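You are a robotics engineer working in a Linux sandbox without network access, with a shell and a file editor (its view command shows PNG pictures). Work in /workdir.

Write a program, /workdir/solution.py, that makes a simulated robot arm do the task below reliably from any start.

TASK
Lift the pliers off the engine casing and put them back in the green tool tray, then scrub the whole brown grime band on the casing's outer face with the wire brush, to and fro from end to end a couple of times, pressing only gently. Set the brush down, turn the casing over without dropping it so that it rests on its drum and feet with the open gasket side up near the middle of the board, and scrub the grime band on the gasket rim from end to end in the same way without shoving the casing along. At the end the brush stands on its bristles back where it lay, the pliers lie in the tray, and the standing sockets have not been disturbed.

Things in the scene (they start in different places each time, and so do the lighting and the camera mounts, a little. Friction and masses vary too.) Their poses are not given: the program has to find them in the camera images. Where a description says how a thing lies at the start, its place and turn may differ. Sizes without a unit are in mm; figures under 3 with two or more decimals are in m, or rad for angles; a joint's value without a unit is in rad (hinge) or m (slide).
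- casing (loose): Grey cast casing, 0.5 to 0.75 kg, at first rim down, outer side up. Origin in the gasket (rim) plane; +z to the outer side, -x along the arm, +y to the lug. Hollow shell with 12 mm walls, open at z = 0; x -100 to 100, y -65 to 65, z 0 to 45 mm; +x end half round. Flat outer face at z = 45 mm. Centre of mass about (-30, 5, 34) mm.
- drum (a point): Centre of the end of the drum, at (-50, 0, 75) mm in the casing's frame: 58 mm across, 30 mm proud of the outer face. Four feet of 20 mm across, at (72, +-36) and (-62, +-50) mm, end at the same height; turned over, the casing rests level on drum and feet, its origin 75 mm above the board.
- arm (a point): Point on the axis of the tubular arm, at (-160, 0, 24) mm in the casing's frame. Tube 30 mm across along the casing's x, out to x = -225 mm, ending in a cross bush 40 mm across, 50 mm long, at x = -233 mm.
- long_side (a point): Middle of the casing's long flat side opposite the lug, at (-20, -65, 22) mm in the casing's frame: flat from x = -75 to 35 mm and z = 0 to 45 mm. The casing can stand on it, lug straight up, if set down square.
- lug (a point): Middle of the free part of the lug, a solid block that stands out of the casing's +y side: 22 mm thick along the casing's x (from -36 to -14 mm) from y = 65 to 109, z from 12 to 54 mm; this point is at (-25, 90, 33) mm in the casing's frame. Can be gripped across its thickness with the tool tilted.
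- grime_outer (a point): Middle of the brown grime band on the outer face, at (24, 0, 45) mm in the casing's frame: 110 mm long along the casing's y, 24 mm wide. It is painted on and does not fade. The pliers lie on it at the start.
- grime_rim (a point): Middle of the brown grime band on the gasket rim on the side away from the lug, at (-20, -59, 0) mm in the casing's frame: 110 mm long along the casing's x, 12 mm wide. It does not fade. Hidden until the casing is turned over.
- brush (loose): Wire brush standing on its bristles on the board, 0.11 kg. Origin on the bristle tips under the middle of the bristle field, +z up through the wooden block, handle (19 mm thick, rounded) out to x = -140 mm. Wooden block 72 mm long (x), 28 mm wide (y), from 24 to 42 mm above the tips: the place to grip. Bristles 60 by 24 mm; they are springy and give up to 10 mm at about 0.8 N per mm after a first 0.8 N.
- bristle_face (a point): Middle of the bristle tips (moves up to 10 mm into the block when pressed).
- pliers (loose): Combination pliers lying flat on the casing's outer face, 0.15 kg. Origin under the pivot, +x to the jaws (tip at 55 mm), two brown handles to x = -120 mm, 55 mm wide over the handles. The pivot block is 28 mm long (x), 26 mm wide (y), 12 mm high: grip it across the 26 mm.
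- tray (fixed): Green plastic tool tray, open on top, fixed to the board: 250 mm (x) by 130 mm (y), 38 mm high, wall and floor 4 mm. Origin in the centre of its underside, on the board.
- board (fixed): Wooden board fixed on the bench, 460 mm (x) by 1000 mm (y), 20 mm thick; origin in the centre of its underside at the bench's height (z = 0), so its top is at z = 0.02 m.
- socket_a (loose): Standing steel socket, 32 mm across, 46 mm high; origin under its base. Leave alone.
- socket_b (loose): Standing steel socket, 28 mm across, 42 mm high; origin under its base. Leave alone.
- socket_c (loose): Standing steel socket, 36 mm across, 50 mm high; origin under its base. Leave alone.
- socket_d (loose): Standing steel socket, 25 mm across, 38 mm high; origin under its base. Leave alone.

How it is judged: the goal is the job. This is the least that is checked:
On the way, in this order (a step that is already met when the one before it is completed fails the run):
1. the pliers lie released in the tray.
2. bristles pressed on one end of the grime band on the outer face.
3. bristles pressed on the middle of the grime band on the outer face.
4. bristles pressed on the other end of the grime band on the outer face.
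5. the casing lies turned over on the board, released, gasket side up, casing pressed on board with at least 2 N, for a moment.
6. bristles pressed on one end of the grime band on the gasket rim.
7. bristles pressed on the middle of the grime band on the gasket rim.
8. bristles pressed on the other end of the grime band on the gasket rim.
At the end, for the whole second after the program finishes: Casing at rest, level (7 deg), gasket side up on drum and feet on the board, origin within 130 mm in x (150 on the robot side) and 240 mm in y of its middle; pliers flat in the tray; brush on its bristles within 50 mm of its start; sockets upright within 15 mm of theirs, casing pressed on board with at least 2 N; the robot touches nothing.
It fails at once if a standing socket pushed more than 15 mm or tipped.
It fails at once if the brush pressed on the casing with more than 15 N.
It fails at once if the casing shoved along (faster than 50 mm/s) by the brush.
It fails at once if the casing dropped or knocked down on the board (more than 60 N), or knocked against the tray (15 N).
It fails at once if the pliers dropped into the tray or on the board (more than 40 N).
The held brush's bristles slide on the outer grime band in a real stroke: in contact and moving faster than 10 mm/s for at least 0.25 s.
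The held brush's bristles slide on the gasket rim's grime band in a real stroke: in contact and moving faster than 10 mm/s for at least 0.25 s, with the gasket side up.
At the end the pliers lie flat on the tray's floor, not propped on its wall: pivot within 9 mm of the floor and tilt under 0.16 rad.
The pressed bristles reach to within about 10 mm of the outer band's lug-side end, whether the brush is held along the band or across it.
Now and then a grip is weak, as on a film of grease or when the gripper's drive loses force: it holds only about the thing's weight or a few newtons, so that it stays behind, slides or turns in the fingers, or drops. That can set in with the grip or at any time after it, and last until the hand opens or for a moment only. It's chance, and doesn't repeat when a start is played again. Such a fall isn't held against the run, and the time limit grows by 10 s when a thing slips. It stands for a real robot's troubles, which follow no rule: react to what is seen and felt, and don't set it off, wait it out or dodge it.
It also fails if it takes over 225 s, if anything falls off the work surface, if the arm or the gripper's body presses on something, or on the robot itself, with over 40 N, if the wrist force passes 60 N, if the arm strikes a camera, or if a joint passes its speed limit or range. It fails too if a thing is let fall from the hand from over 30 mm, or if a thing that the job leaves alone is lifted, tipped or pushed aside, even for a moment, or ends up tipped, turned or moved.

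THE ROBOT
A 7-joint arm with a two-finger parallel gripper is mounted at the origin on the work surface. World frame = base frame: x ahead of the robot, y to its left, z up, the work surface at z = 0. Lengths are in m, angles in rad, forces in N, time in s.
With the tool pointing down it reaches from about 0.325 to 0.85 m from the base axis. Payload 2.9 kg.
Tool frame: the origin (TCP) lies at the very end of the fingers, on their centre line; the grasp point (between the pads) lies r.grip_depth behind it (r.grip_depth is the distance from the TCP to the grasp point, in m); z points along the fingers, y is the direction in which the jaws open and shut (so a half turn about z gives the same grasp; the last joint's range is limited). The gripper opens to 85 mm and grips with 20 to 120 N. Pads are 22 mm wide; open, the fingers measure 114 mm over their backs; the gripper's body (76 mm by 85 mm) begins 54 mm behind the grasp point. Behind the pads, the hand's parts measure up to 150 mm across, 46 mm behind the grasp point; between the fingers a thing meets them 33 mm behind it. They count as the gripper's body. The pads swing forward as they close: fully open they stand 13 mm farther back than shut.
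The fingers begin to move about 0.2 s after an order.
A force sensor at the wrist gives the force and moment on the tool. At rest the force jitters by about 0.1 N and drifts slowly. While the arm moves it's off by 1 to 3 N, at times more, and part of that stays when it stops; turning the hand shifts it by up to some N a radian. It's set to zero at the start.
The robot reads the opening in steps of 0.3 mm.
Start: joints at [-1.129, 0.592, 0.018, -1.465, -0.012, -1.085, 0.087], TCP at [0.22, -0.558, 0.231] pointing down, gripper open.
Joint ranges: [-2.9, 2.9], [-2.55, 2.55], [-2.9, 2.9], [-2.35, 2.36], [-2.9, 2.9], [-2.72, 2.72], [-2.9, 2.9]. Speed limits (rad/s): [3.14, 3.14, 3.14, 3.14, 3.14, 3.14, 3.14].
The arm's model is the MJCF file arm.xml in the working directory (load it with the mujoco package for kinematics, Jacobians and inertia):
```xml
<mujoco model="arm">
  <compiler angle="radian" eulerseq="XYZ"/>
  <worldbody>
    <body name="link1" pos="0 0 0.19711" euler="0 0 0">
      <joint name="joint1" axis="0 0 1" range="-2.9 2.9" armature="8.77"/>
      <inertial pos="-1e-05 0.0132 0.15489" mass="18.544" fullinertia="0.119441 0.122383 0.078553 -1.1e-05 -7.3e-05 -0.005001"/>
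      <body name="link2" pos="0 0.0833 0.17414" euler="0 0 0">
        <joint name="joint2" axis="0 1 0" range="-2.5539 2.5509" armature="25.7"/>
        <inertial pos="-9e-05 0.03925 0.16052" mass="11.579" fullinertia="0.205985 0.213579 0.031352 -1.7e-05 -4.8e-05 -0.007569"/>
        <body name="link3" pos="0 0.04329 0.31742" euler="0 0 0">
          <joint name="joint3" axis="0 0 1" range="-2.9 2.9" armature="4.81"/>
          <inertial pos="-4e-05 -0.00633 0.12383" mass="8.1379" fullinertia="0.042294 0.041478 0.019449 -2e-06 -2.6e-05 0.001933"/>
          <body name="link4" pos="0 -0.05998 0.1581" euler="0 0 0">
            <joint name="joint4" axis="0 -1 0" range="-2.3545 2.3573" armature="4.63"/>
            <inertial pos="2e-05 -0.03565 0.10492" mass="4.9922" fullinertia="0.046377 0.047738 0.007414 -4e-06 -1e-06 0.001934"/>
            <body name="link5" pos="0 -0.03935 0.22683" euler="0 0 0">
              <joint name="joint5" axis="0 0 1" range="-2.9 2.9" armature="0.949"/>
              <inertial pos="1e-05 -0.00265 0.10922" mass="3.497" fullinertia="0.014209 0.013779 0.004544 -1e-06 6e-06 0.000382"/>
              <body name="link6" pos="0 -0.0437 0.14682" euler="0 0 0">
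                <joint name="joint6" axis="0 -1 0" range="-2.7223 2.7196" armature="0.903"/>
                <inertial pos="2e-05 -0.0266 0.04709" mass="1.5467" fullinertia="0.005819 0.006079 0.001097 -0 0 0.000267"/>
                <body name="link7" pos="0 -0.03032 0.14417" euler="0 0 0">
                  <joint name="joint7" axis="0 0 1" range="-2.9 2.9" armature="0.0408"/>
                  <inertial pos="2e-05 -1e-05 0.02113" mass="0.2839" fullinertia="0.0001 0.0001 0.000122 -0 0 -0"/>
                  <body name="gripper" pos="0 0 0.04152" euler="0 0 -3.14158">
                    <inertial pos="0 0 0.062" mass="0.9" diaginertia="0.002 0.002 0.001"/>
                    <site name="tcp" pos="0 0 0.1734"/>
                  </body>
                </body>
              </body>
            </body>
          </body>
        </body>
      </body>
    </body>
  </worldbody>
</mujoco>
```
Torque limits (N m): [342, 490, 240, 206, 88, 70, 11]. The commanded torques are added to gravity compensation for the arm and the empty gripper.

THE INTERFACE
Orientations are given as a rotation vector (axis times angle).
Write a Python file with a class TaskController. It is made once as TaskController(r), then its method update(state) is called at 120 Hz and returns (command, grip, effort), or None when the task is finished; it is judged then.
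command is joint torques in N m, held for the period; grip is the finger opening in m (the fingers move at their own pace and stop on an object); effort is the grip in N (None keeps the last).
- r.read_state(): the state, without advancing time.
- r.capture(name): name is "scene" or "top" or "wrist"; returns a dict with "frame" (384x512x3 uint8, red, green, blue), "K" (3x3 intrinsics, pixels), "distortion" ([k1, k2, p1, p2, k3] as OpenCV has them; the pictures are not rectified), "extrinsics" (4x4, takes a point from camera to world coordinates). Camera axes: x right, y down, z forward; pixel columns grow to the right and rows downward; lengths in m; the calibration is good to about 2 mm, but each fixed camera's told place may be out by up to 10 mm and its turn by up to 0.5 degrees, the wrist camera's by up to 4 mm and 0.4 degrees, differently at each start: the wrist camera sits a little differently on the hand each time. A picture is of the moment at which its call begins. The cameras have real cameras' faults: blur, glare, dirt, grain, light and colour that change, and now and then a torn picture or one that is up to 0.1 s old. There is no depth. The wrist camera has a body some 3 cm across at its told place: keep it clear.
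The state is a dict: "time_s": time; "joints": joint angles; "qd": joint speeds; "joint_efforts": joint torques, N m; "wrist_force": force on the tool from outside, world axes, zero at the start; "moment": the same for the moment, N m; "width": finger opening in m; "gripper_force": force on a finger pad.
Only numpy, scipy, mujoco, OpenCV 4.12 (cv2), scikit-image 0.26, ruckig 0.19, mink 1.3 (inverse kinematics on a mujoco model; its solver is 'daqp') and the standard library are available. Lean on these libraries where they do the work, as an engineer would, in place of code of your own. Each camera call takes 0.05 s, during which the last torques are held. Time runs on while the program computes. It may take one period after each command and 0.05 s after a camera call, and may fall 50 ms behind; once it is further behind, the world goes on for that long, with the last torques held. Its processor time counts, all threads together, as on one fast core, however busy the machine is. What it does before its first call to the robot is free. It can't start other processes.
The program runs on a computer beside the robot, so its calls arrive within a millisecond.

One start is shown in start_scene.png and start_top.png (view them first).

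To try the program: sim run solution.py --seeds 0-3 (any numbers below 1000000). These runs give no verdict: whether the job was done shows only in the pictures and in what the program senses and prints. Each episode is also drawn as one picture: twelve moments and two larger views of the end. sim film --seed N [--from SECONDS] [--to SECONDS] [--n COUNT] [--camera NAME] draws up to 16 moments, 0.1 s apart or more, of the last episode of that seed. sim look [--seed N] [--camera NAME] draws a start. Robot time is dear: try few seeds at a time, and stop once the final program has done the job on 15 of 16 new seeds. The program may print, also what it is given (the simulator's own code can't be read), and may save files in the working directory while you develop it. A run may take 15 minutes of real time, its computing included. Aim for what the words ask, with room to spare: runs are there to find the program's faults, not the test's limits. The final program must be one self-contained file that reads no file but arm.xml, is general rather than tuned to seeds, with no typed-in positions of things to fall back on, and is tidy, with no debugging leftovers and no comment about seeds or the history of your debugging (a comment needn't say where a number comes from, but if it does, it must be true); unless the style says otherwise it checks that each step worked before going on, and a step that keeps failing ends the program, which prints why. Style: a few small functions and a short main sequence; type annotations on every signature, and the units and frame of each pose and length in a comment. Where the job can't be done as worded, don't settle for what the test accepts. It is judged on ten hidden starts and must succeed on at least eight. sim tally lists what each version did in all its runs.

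```bash
cd /workdir; ls -la; cat arm.xml | head -5; sim --help; nproc; python -V
```

View /workdir/start_scene.png

View /workdir/start_top.png

```text
total 504
drwxr-xr-x  3 agent agent   4096 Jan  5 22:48 .
drwxr-xr-x 23 root  root    4096 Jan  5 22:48 ..
-rw-r--r--  1 agent agent   2439 Jan  1  1970 arm.xml
drwxr-xr-x  2 agent agent   4096 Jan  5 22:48 pics
-rw-r--r--  1 agent agent 306129 Jan  1  1970 start_scene.png
-rw-r--r--  1 agent agent 190535 Jan  1  1970 start_top.png
<mujoco model="arm">
  <compiler angle="radian" eulerseq="XYZ"/>
  <worldbody>
    <body name="link1" pos="0 0 0.19711" euler="0 0 0">
      <joint name="joint1" axis="0 0 1" range="-2.9 2.9" armature="8.77"/>
usage: sim [-h] {run,look,film,tally} ...

positional arguments:
  {run,look,film,tally}

options:
  -h, --help            show this help message and exit
4
Python 3.13.15
```

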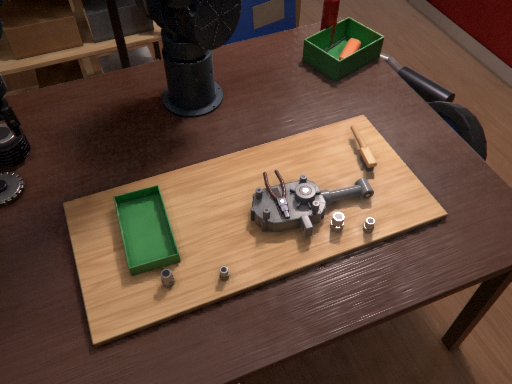

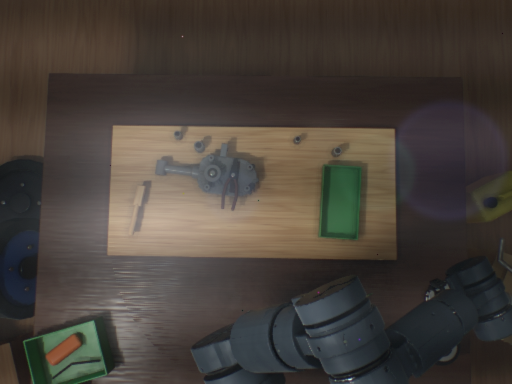

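```bash
cd /workdir; for c in run look film tally; do sim $c --help; done; ls pics; for s in 1 2 3 4 5 6; do sim look --seed $s --camera top; done; pip list 2>/dev/null
```

```text
usage: sim run [-h] [--seeds SEEDS] [--film] program

positional arguments:
  program

options:
  -h, --help     show this help message and exit
  --seeds SEEDS
  --film
usage: sim look [-h] [--seed SEED] [--camera CAMERA]

options:
  -h, --help       show this help message and exit
  --seed SEED
  --camera CAMERA
usage: sim film [-h] [--seed SEED] [--from START] [--to STOP] [--n N]
                [--camera CAMERA]

options:
  -h, --help       show this help message and exit
  --seed SEED
  --from START
  --to STOP
  --n N
  --camera CAMERA
usage: sim tally [-h] [program]

positional arguments:
  program

options:
  -h, --help  show this help message and exit
picture: /workdir/pics/look_1.png
picture: /workdir/pics/look_2.png
picture: /workdir/pics/look_3.png
picture: /workdir/pics/look_4.png
picture: /workdir/pics/look_5.png
picture: /workdir/pics/look_6.png
```

```bash
cd /workdir; for s in 7 8 9 10 11 12; do sim look --seed $s --camera top; done; python -c "
import cv2,numpy as np
ims=[cv2.imread(f'pics/look_{i}.png') for i in range(1,13)]
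print(ims[0].shape)
ims=[i[90:300,70:440] if i.shape[0]==384 else i for i in ims]
m=np.vstack([np.hstack(ims[i:i+3]) for i in range(0,12,3)])
cv2.imwrite('pics/m.png',cv2.resize(m,None,fx=1700/m.shape[1],fy=1700/m.shape[1],interpolation=cv2.INTER_CUBIC))"
```

View /workdir/pics/m.png

```text
picture: /workdir/pics/look_7.png
picture: /workdir/pics/look_8.png
picture: /workdir/pics/look_9.png
picture: /workdir/pics/look_10.png
picture: /workdir/pics/look_11.png
picture: /workdir/pics/look_12.png
(384, 512, 3)
```

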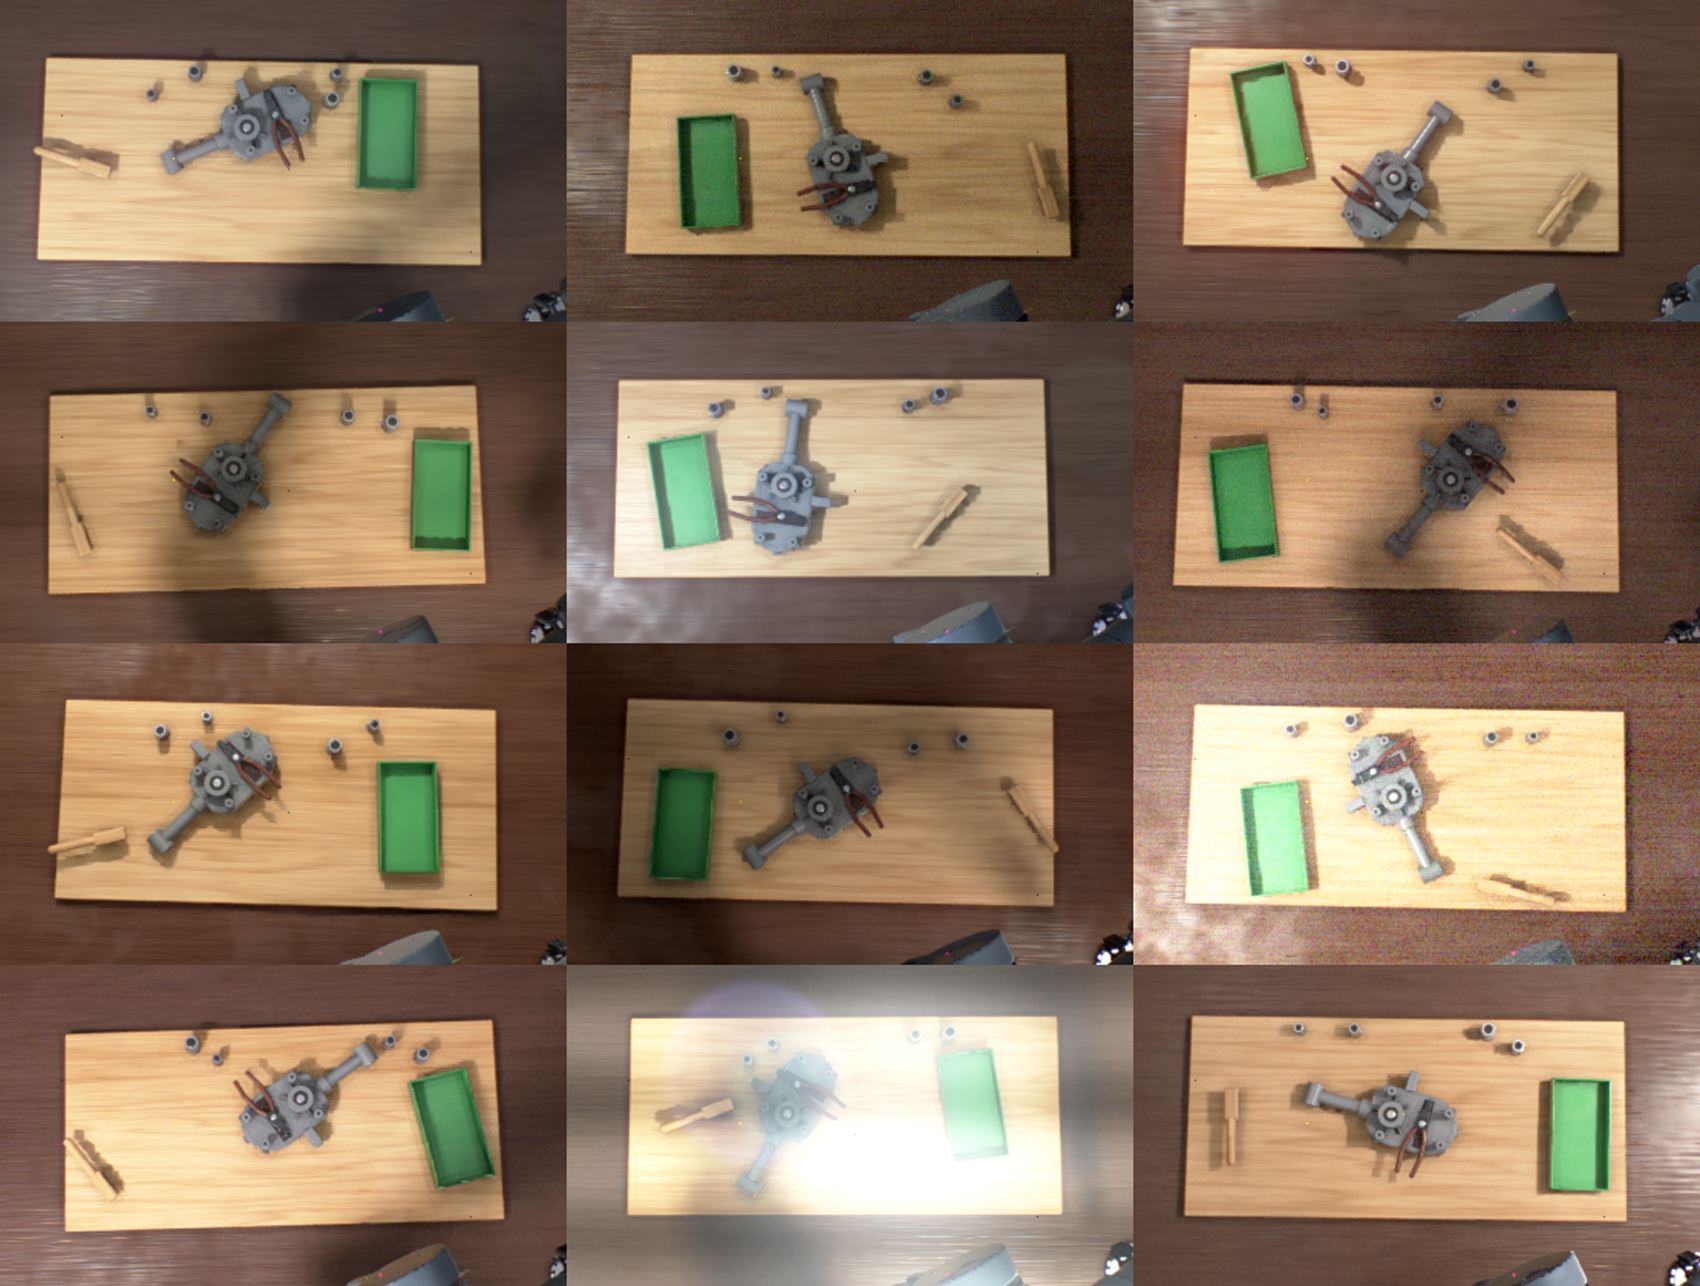

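```bash
cd /workdir; mkdir -p dev data; cat > dev/probe0.py <<'E'
import numpy as np, pickle, os
np.set_printoptions(precision=4,suppress=True)
class TaskController:
    def __init__(s,r):
        s.r=r; print(r.grip_depth, [a for a in dir(r) if not a.startswith('_')], os.getcwd())
    def update(s,st):
        print(st)
        d={}
        for n in('scene','top','wrist'):
            c=s.r.capture(n); d[n]=c; print(n,{k:v for k,v in c.items() if k!='frame'})
        pickle.dump((st,d),open('data/p0.pkl','wb'))
E
sim run dev/probe0.py --seeds 1; for s in 1 2 4 9 11 12; do sim look --seed $s --camera scene; done; python -c "
import cv2,numpy as np
ims=[cv2.imread(f'pics/look_{i}.png') for i in (1,2,4,9,11,12)]
m=np.vstack([np.hstack(ims[i:i+3]) for i in range(0,6,3)])
cv2.imwrite('pics/m.png',m)"
```

View /workdir/pics/m.png

```text
seed 1: ran (1.45 s)
  peaks (forces smoothed over 0.04 s; joint_speed as a share of its limit): {'wrist_N': 0.37, 'joint_speed': 0.01}
  printed:
    0.0187 ['PlanningError', 'capture', 'grip_depth', 'read_state'] /workdir
    {'time_s': 0.0, 'joints': array([-1.1294,  0.6018,  0.0199, -1.4714, -0.0105, -1.0849,  0.0872]), 'qd': array([-0.0011, -0.0001,  0.0014,  0.0011,  0.0008,  0.001 ,  0.0006]), 'joint_efforts': array([ -0.0392, -81.347 ,  -7.169 ,  22.8565,  -1.7236,  -0.0324,
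             0.044 ]), 'wrist_force': array([0., 0., 0.]), 'moment': array([ 0.0047, -0.0107,  0.0032]), 'gripper_force': 0.0, 'width': 0.08528}
    scene {'K': array([[486.88,   0.  , 249.18],
           [  0.  , 486.88, 194.3 ],
           [  0.  ,   0.  ,   1.  ]]), 'distortion': array([0.0161, 0.    , 0.    , 0.    , 0.    ]), 'extrinsics': array([[ 0.3715,  0.727 , -0.5775,  1.3546],
           [ 0.9284, -0.2974,  0.2228, -0.3162],
           [-0.0097, -0.6189, -0.7854,  1.1011],
           [ 0.    ,  0.    ,  0.    ,  1.    ]])}
    top {'K': array([[487.0613,   0.    , 249.8147],
           [  0.    , 486.6453, 186.8493],
           [  0.    ,   0.    ,   1.    ]]), 'distortion': array([0., 0., 0., 0., 0.]), 'extrinsics': array([[ 0.0144, -0.9947,  0.1021,  0.4061],
           [-0.9998, -0.0158, -0.0126,  0.0048],
           [ 0.0142, -0.1019, -0.9947,  1.708 ],
           [ 0.    ,  0.    ,  0.    ,  1.    ]])}
    wrist {'K': array([[337.7067,   0.    , 253.1533],
           [  0.    , 337.7067, 191.6067],
           [  0.    ,   0.    ,   1.    ]]), 'distortion': array([0.043, 0.   , 0.   , 0.   , 0.   ]), 'extrinsics': array([[-0.9303, -0.3526, -0.1011,  0.226 ],
           [-0.3668,  0.8942,  0.2565, -0.6255],
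           [-0.    ,  0.2757, -0.9612,  0.3658],
           [ 0.    ,  0.    ,  0.    ,  1.    ]])}
1 run
picture: /workdir/pics/look_13.png
picture: /workdir/pics/look_14.png
picture: /workdir/pics/look_15.png
picture: /workdir/pics/look_16.png
picture: /workdir/pics/look_17.png
picture: /workdir/pics/look_18.png
```

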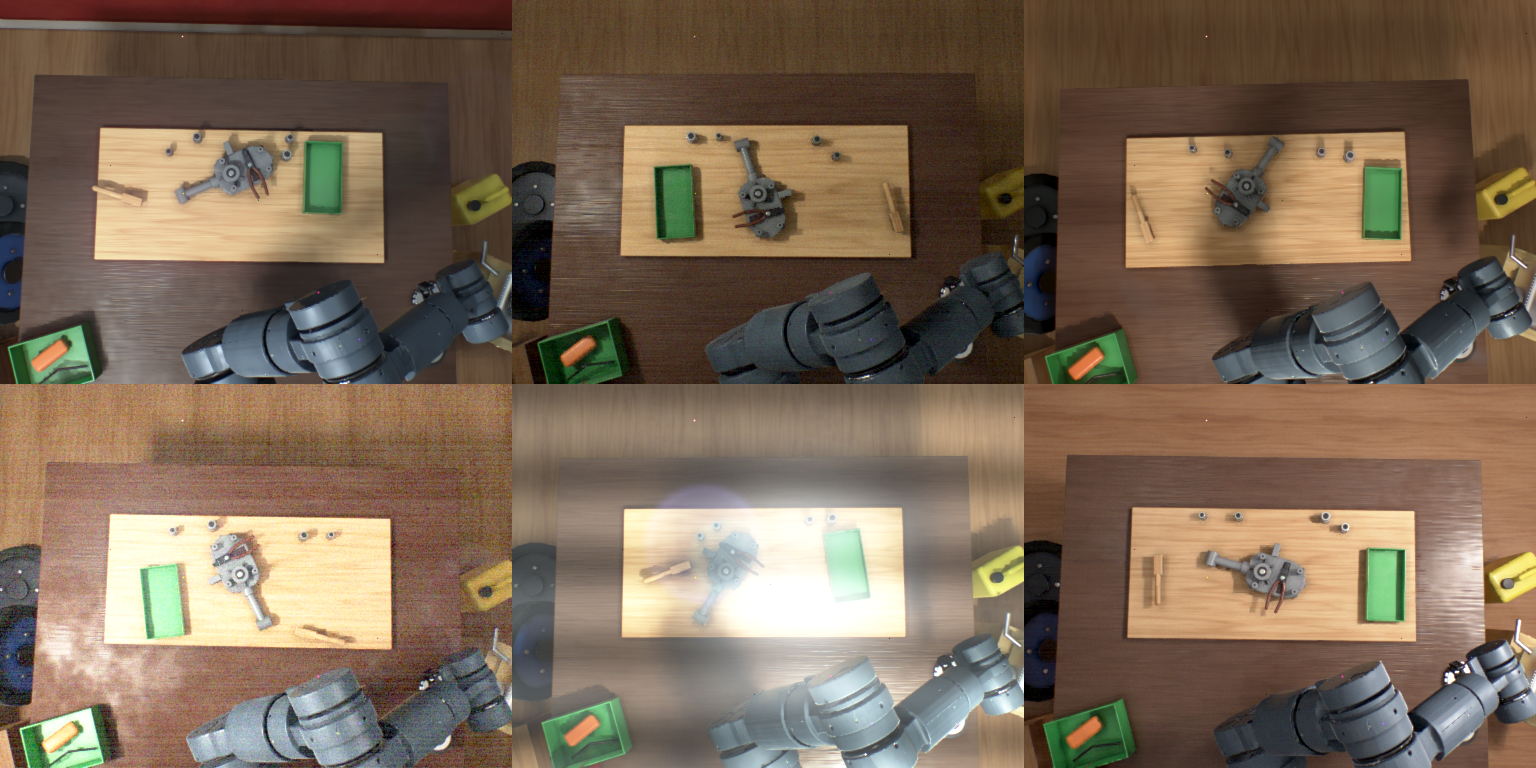

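```bash
cd /workdir; python -c "
import cv2,numpy as np,pickle,mujoco
np.set_printoptions(precision=4,suppress=True)
st,d=pickle.load(open('data/p0.pkl','rb'))
ims=[cv2.imread(f'pics/look_{i}.png') for i in range(14,19)]+[d['wrist']['frame'][...,::-1]]
m=np.vstack([np.hstack(ims[i:i+3]) for i in range(0,6,3)])
cv2.imwrite('pics/m.png',m)
M=mujoco.MjModel.from_xml_path('arm.xml');D=mujoco.MjData(M);D.qpos[:]=st['joints'];mujoco.mj_forward(M,D)
T=np.eye(4);T[:3,:3]=D.site_xmat[0].reshape(3,3);T[:3,3]=D.site_xpos[0];print(T);print(np.linalg.inv(T)@d['wrist']['extrinsics']);print(D.xpos)
c=d['top']
for u in [(100,128),(383,133),(384,263),(95,259)]:
  r=c['extrinsics'][:3,:3]@np.linalg.inv(c['K'])@[*u,1];o=c['extrinsics'][:3,3];print(o+r*(0.02-o[2])/r[2])
"
```

View /workdir/pics/m.png

```text
[[ 0.3669 -0.9303 -0.0054  0.2187]
 [-0.9301 -0.3669  0.0155 -0.5536]
 [-0.0164 -0.0006 -0.9999  0.223 ]
 [ 0.      0.      0.      1.    ]]
[[-0.0001 -0.9656 -0.2599  0.0672]
 [ 1.     -0.0003  0.0006  0.0195]
 [-0.0006 -0.2599  0.9656 -0.1439]
 [ 0.      0.      0.      1.    ]]
[[ 0.      0.      0.    ]
 [ 0.      0.      0.1971]
 [ 0.0753  0.0356  0.3712]
 [ 0.1912 -0.1084  0.6329]
 [ 0.1756 -0.2158  0.7626]
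 [ 0.2293 -0.411   0.6529]
 [ 0.2478 -0.5456  0.5821]
 [ 0.2199 -0.5569  0.4379]
 [ 0.2197 -0.5563  0.3964]]
[0.7789 0.5126 0.02  ]
[ 0.7785 -0.4851  0.02  ]
[ 0.323  -0.4823  0.02  ]
[0.3229 0.5088 0.02  ]
```

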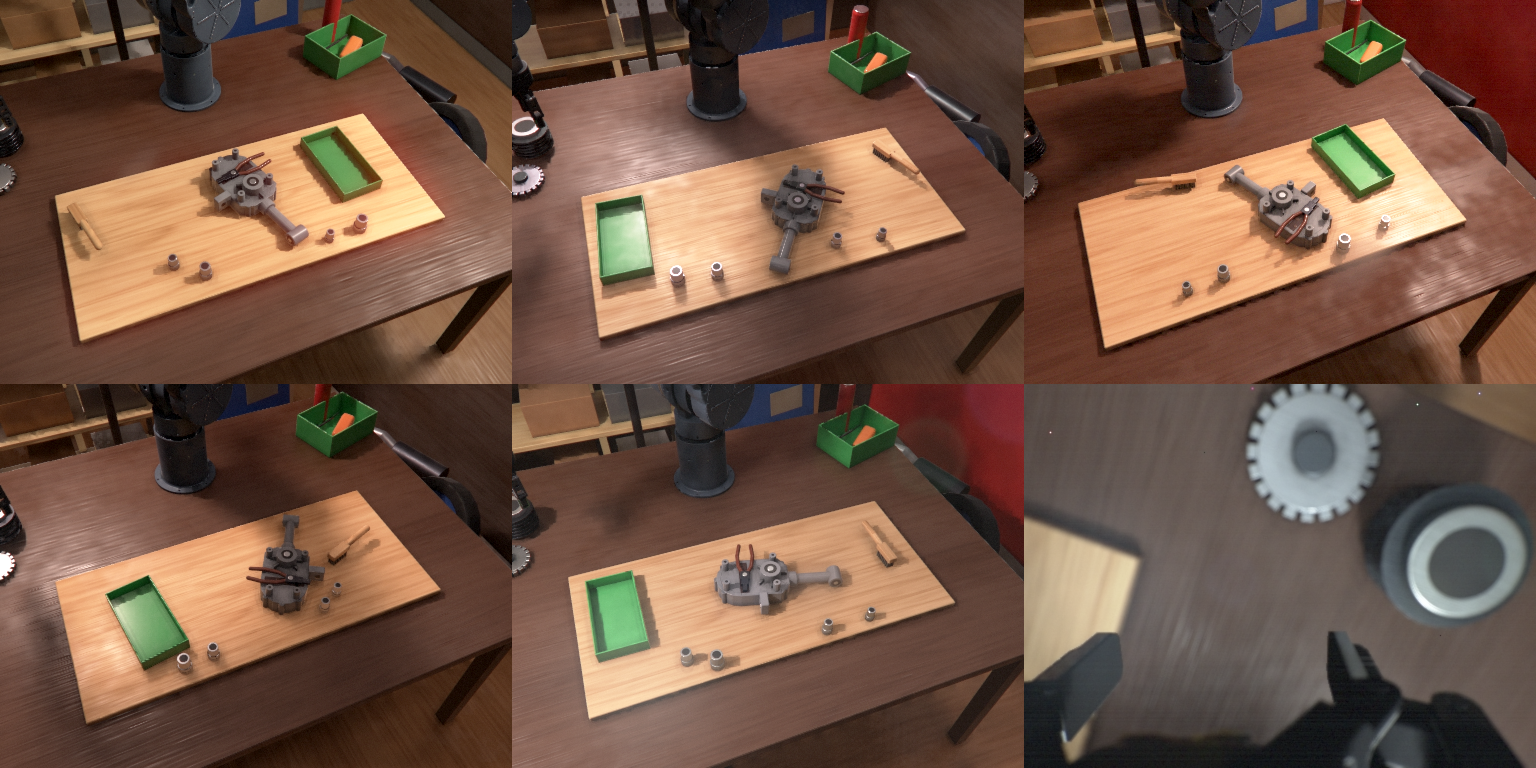

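```bash
cd /workdir; cat > dev/probe1.py <<'E'
import numpy as np, pickle, os, time, mujoco
from scipy.spatial.transform import Rotation as Rot
from scipy.interpolate import CubicSpline
np.set_printoptions(precision=4,suppress=True,linewidth=160)
M=mujoco.MjModel.from_xml_path('arm.xml');D=mujoco.MjData(M)
def fk(q):
    D.qpos[:]=q;mujoco.mj_kinematics(M,D);mujoco.mj_comPos(M,D);J=np.zeros((6,7));mujoco.mj_jacSite(M,D,J[:3],J[3:],0)
    return D.site_xpos[0].copy(),D.site_xmat[0].reshape(3,3).copy(),J
def rot(p): return Rot.from_euler('ZYX',[p[3],p[4],np.pi]).as_matrix()
def ik(p,q):
    R=rot(p);q=q.copy()
    for i in range(8):
        x,r,J=fk(q);e=np.r_[p[:3]-x,Rot.from_matrix(R@r.T).as_rotvec()]
        J=J.copy();J[:,2]=0
        q+=J.T@np.linalg.solve(J@J.T+1e-5*np.eye(6),e)
    return q
class TaskController:
    def __init__(s,r):
        s.r=r;s.st=r.read_state();s.q=s.st['joints'].copy();s.v=np.zeros(7);s.a=np.zeros(7);s.I=np.zeros(7);s.g=s.main();s.log=[];s.w=.085;s.pics=[];s.free=False
        x,R,_=fk(s.q);s.p=np.r_[x,np.arctan2(R[1,0],R[0,0]),0]
    def move(s,p,T):
        p=np.array(p,float);qs=[s.q];u=np.linspace(0,1,12)
        for k in u[1:]: qs.append(ik(s.p+(p-s.p)*k,qs[-1]))
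        sp=CubicSpline(u,qs);s.p=p;yield
        t0=s.st['time_s']
        while True:
            t=min((s.st['time_s']-t0)/T,1);a=10*t**3-15*t**4+6*t**5;b=30*t*t*(1-t)**2/T;c=60*t*(1-t)*(1-2*t)/T/T
            s.q=sp(a);s.v=sp(a,1)*b;s.a=sp(a,1)*c+sp(a,2)*b*b
            yield
            if t>=1:break
    def wait(s,T):
        t0=s.st['time_s']
        while s.st['time_s']<t0+T: yield
    def snap(s,n):
        for i in range(3):
            c=s.r.capture(n);c['name']=n;c['q']=s.st['joints'];s.pics.append(c);yield from s.wait(.08)
    def main(s):
        yield from s.snap('top');yield from s.snap('scene')
        for p in ([.52,-.3,.28,0,0],[.52,0,.28,0,0],[.52,.3,.28,0,0],[.55,.3,.18,1.57,0],[.55,0,.18,1.57,0],[.55,0,.18,-1.57,0],[.55,-.3,.18,-1.57,0]):
            yield from s.move(p,2.4 if abs(p[3]-s.p[3])>2 else 1.6);yield from s.wait(.4);yield from s.snap('wrist')
        for i in range(2):
            yield from s.move([.55,-.2,.18,-1.57,0],1.5);yield from s.move([.55,-.3,.18,-1.57,0],1.5)
        yield from s.move([.55,-.3,.16,-1.57,0],2.5);yield from s.wait(.5)
        s.w=.028;yield from s.wait(1.2);yield from s.snap('wrist');s.w=0;yield from s.wait(1.2)
        s.free=True;yield from s.wait(2)
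        pickle.dump((s.log,s.pics),open('data/p1_%d.pkl'%(s.pics[0]['K'][0,2]*1000),'wb'))
    def update(s,st):
        s.st=st
        try: next(s.g)
        except StopIteration: return None
        D.qpos[:]=st['joints'];D.qvel[:]=s.v;M.opt.gravity[:]=0;mujoco.mj_forward(M,D);H=np.zeros((7,7));
        for i in range(7): mujoco.mj_mulM(M,D,H[i],np.eye(7)[i])
        e=s.q-st['joints'];ed=s.v-st['qd'];w=25
        s.I+=e/120
        tau=H@(s.a+w*w*e+2*.9*w*ed+w*w*5*s.I)+D.qfrc_bias
        if s.free: tau*=0
        s.log.append(dict(st,qr=s.q,vr=s.v,tau=tau,ff=H@s.a+D.qfrc_bias))
        return tau,s.w,40
E
time sim run dev/probe1.py --seeds 11-12; ls data
cat > dev/an1.py <<'E'
import sys,glob,pickle,numpy as np,cv2
sys.path.insert(0,'dev');from probe1 import *
def plot(series,t,fn):
    W=1600;ims=[]
    for name,y in series:
        im=np.full((190,W,3),255,np.uint8);y=np.array(y).reshape(len(t),-1);lo,hi=y.min(),y.max()+1e-9
        for k in range(y.shape[1]):
            cv2.polylines(im,[np.c_[(t-t[0])/(t[-1]-t[0])*W,185-(y[:,k]-lo)/(hi-lo)*180].astype(np.int32)],False,[(0,0,255),(0,160,0),(255,0,0),(0,160,200),(200,0,200),(200,200,0),(0,0,0)][k])
        cv2.putText(im,f'{name} {lo:.4g}..{hi:.4g}  t {t[0]:.1f}..{t[-1]:.1f}',(5,15),0,.5,(0,0,0));im[-1]=0;ims.append(im)
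    cv2.imwrite(fn,np.vstack(ims))
if __name__=='__main__':
  for n,f in enumerate(sorted(glob.glob('data/p1_*'))):
    log,pics=pickle.load(open(f,'rb'));g=lambda k:np.array([l[k] for l in log])
    plot([('qe',g('qr')-g('joints')),('xe',[fk(l['qr'])[0]-fk(l['joints'])[0] for l in log]),('tau-ff',g('tau')-g('ff')),('v',g('qd')),('F',g('wrist_force')),('Mo',g('moment')),('w',np.c_[g('width')*500,g('gripper_force')])],g('time_s'),f'pics/pl{n}.png')
    ims=[p['frame'][...,::-1] for p in pics[3::3]]
    cv2.imwrite(f'pics/w{n}.png',np.vstack([np.hstack(ims[i:i+3]) for i in (0,3,6)]))
E
python dev/an1.py
```

View /workdir/pics/pl0.png

View /workdir/pics/w0.png

View /workdir/pics/w1.png

```text
seed 11: ran (32.35 s, 0.11 s of it while the program computed)
  peaks (forces smoothed over 0.04 s; joint_speed as a share of its limit): {'wrist_N': 1.49, 'joint_speed': 0.78}
seed 12: ran (32.33 s, 0.09 s of it while the program computed)
  peaks (forces smoothed over 0.04 s; joint_speed as a share of its limit): {'wrist_N': 1.46, 'joint_speed': 0.78}
seed 11 drawn, picture: /workdir/pics/film_3_11.png
seed 12 drawn, picture: /workdir/pics/film_3_12.png
2 run
p0.pkl
p1_249814.pkl

real	0m30.346s
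user	0m0.024s
sys	0m0.004s
```

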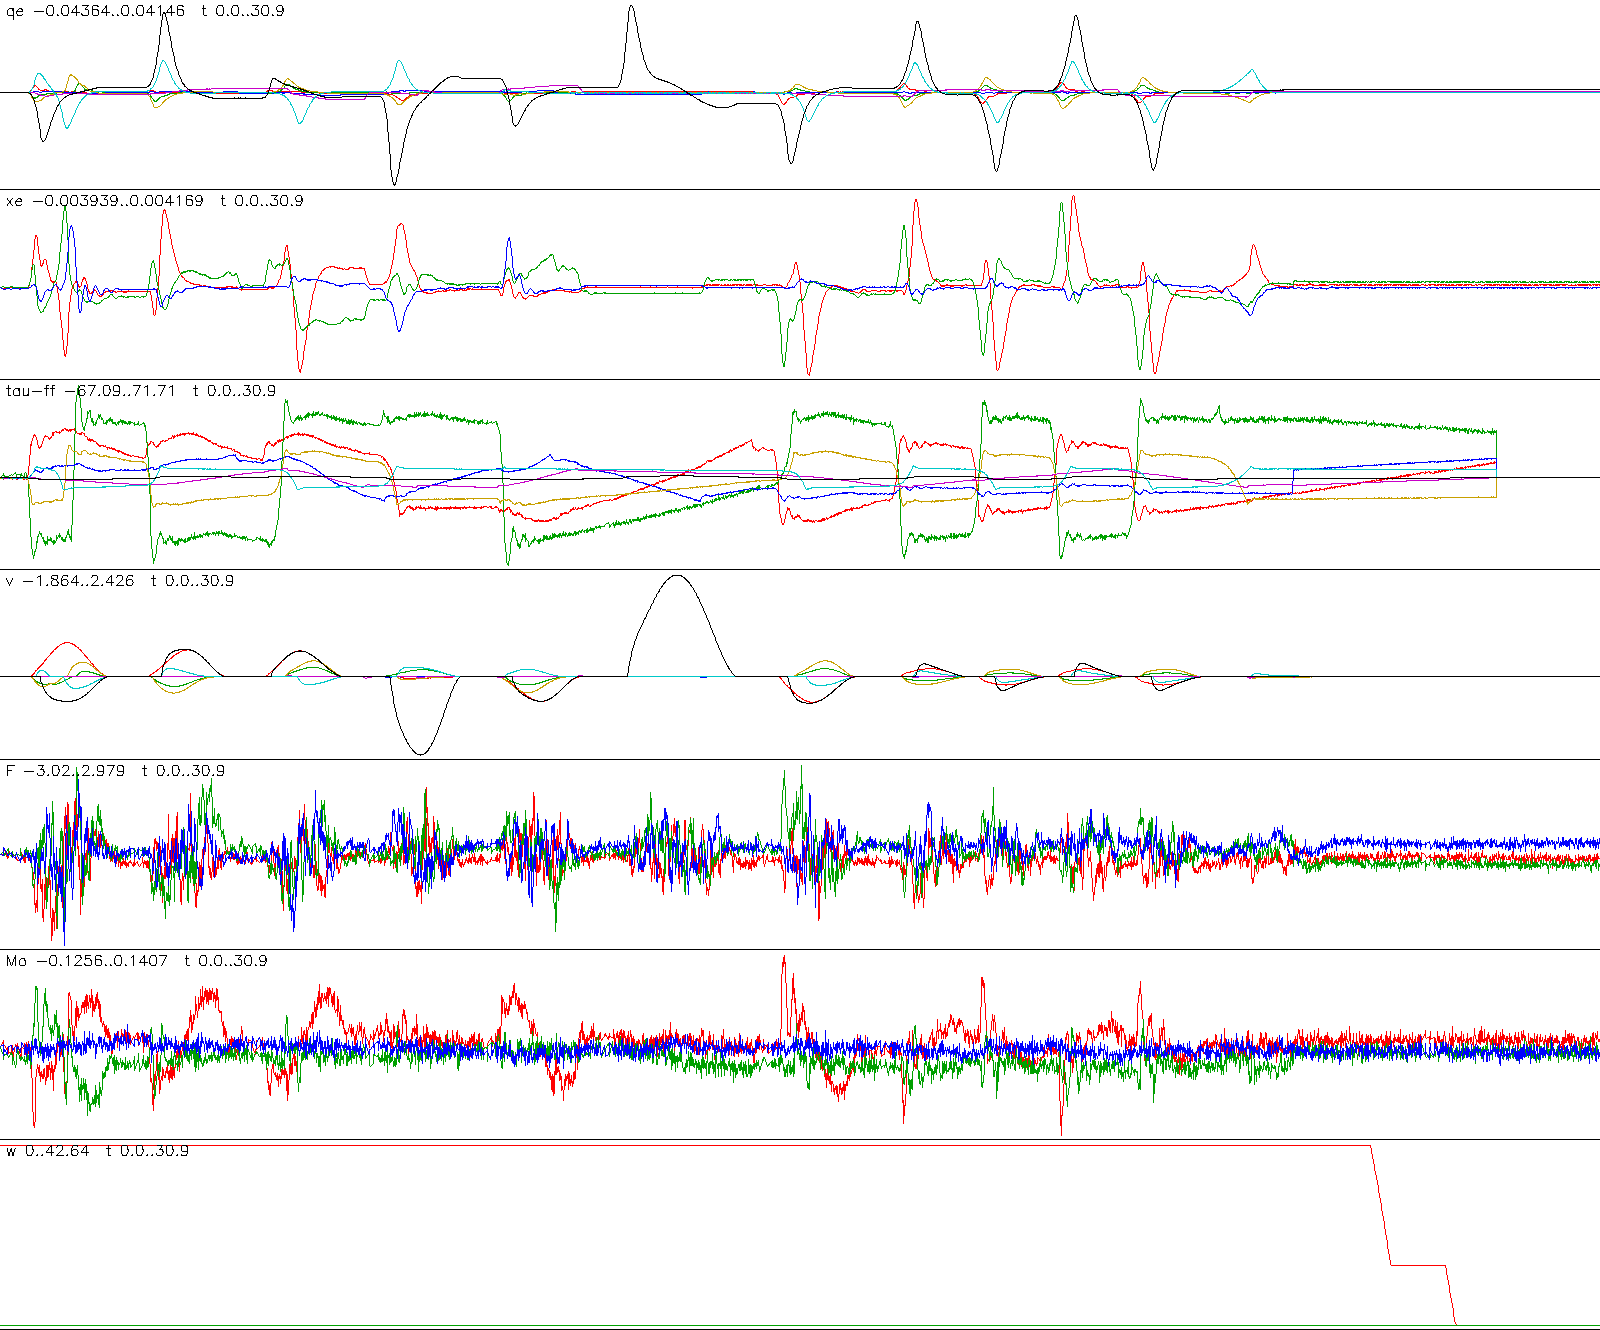

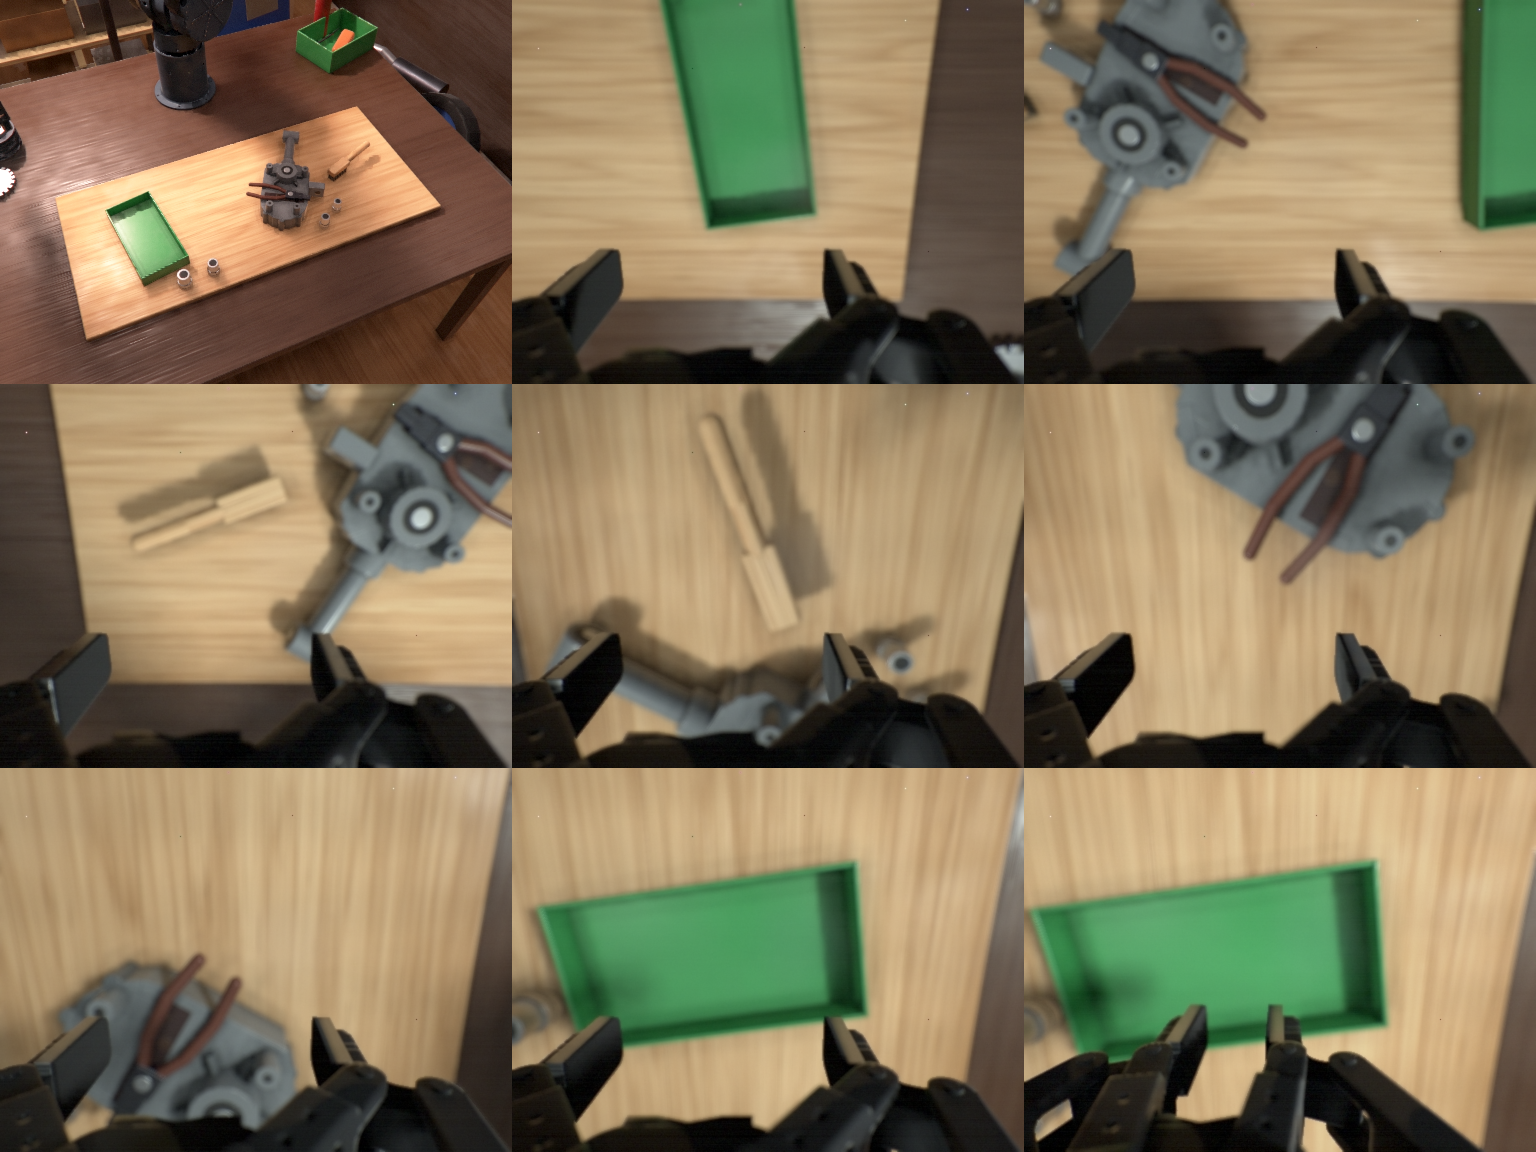

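```text
The path /workdir/pics/w1.png does not exist. Please provide a valid path.
```

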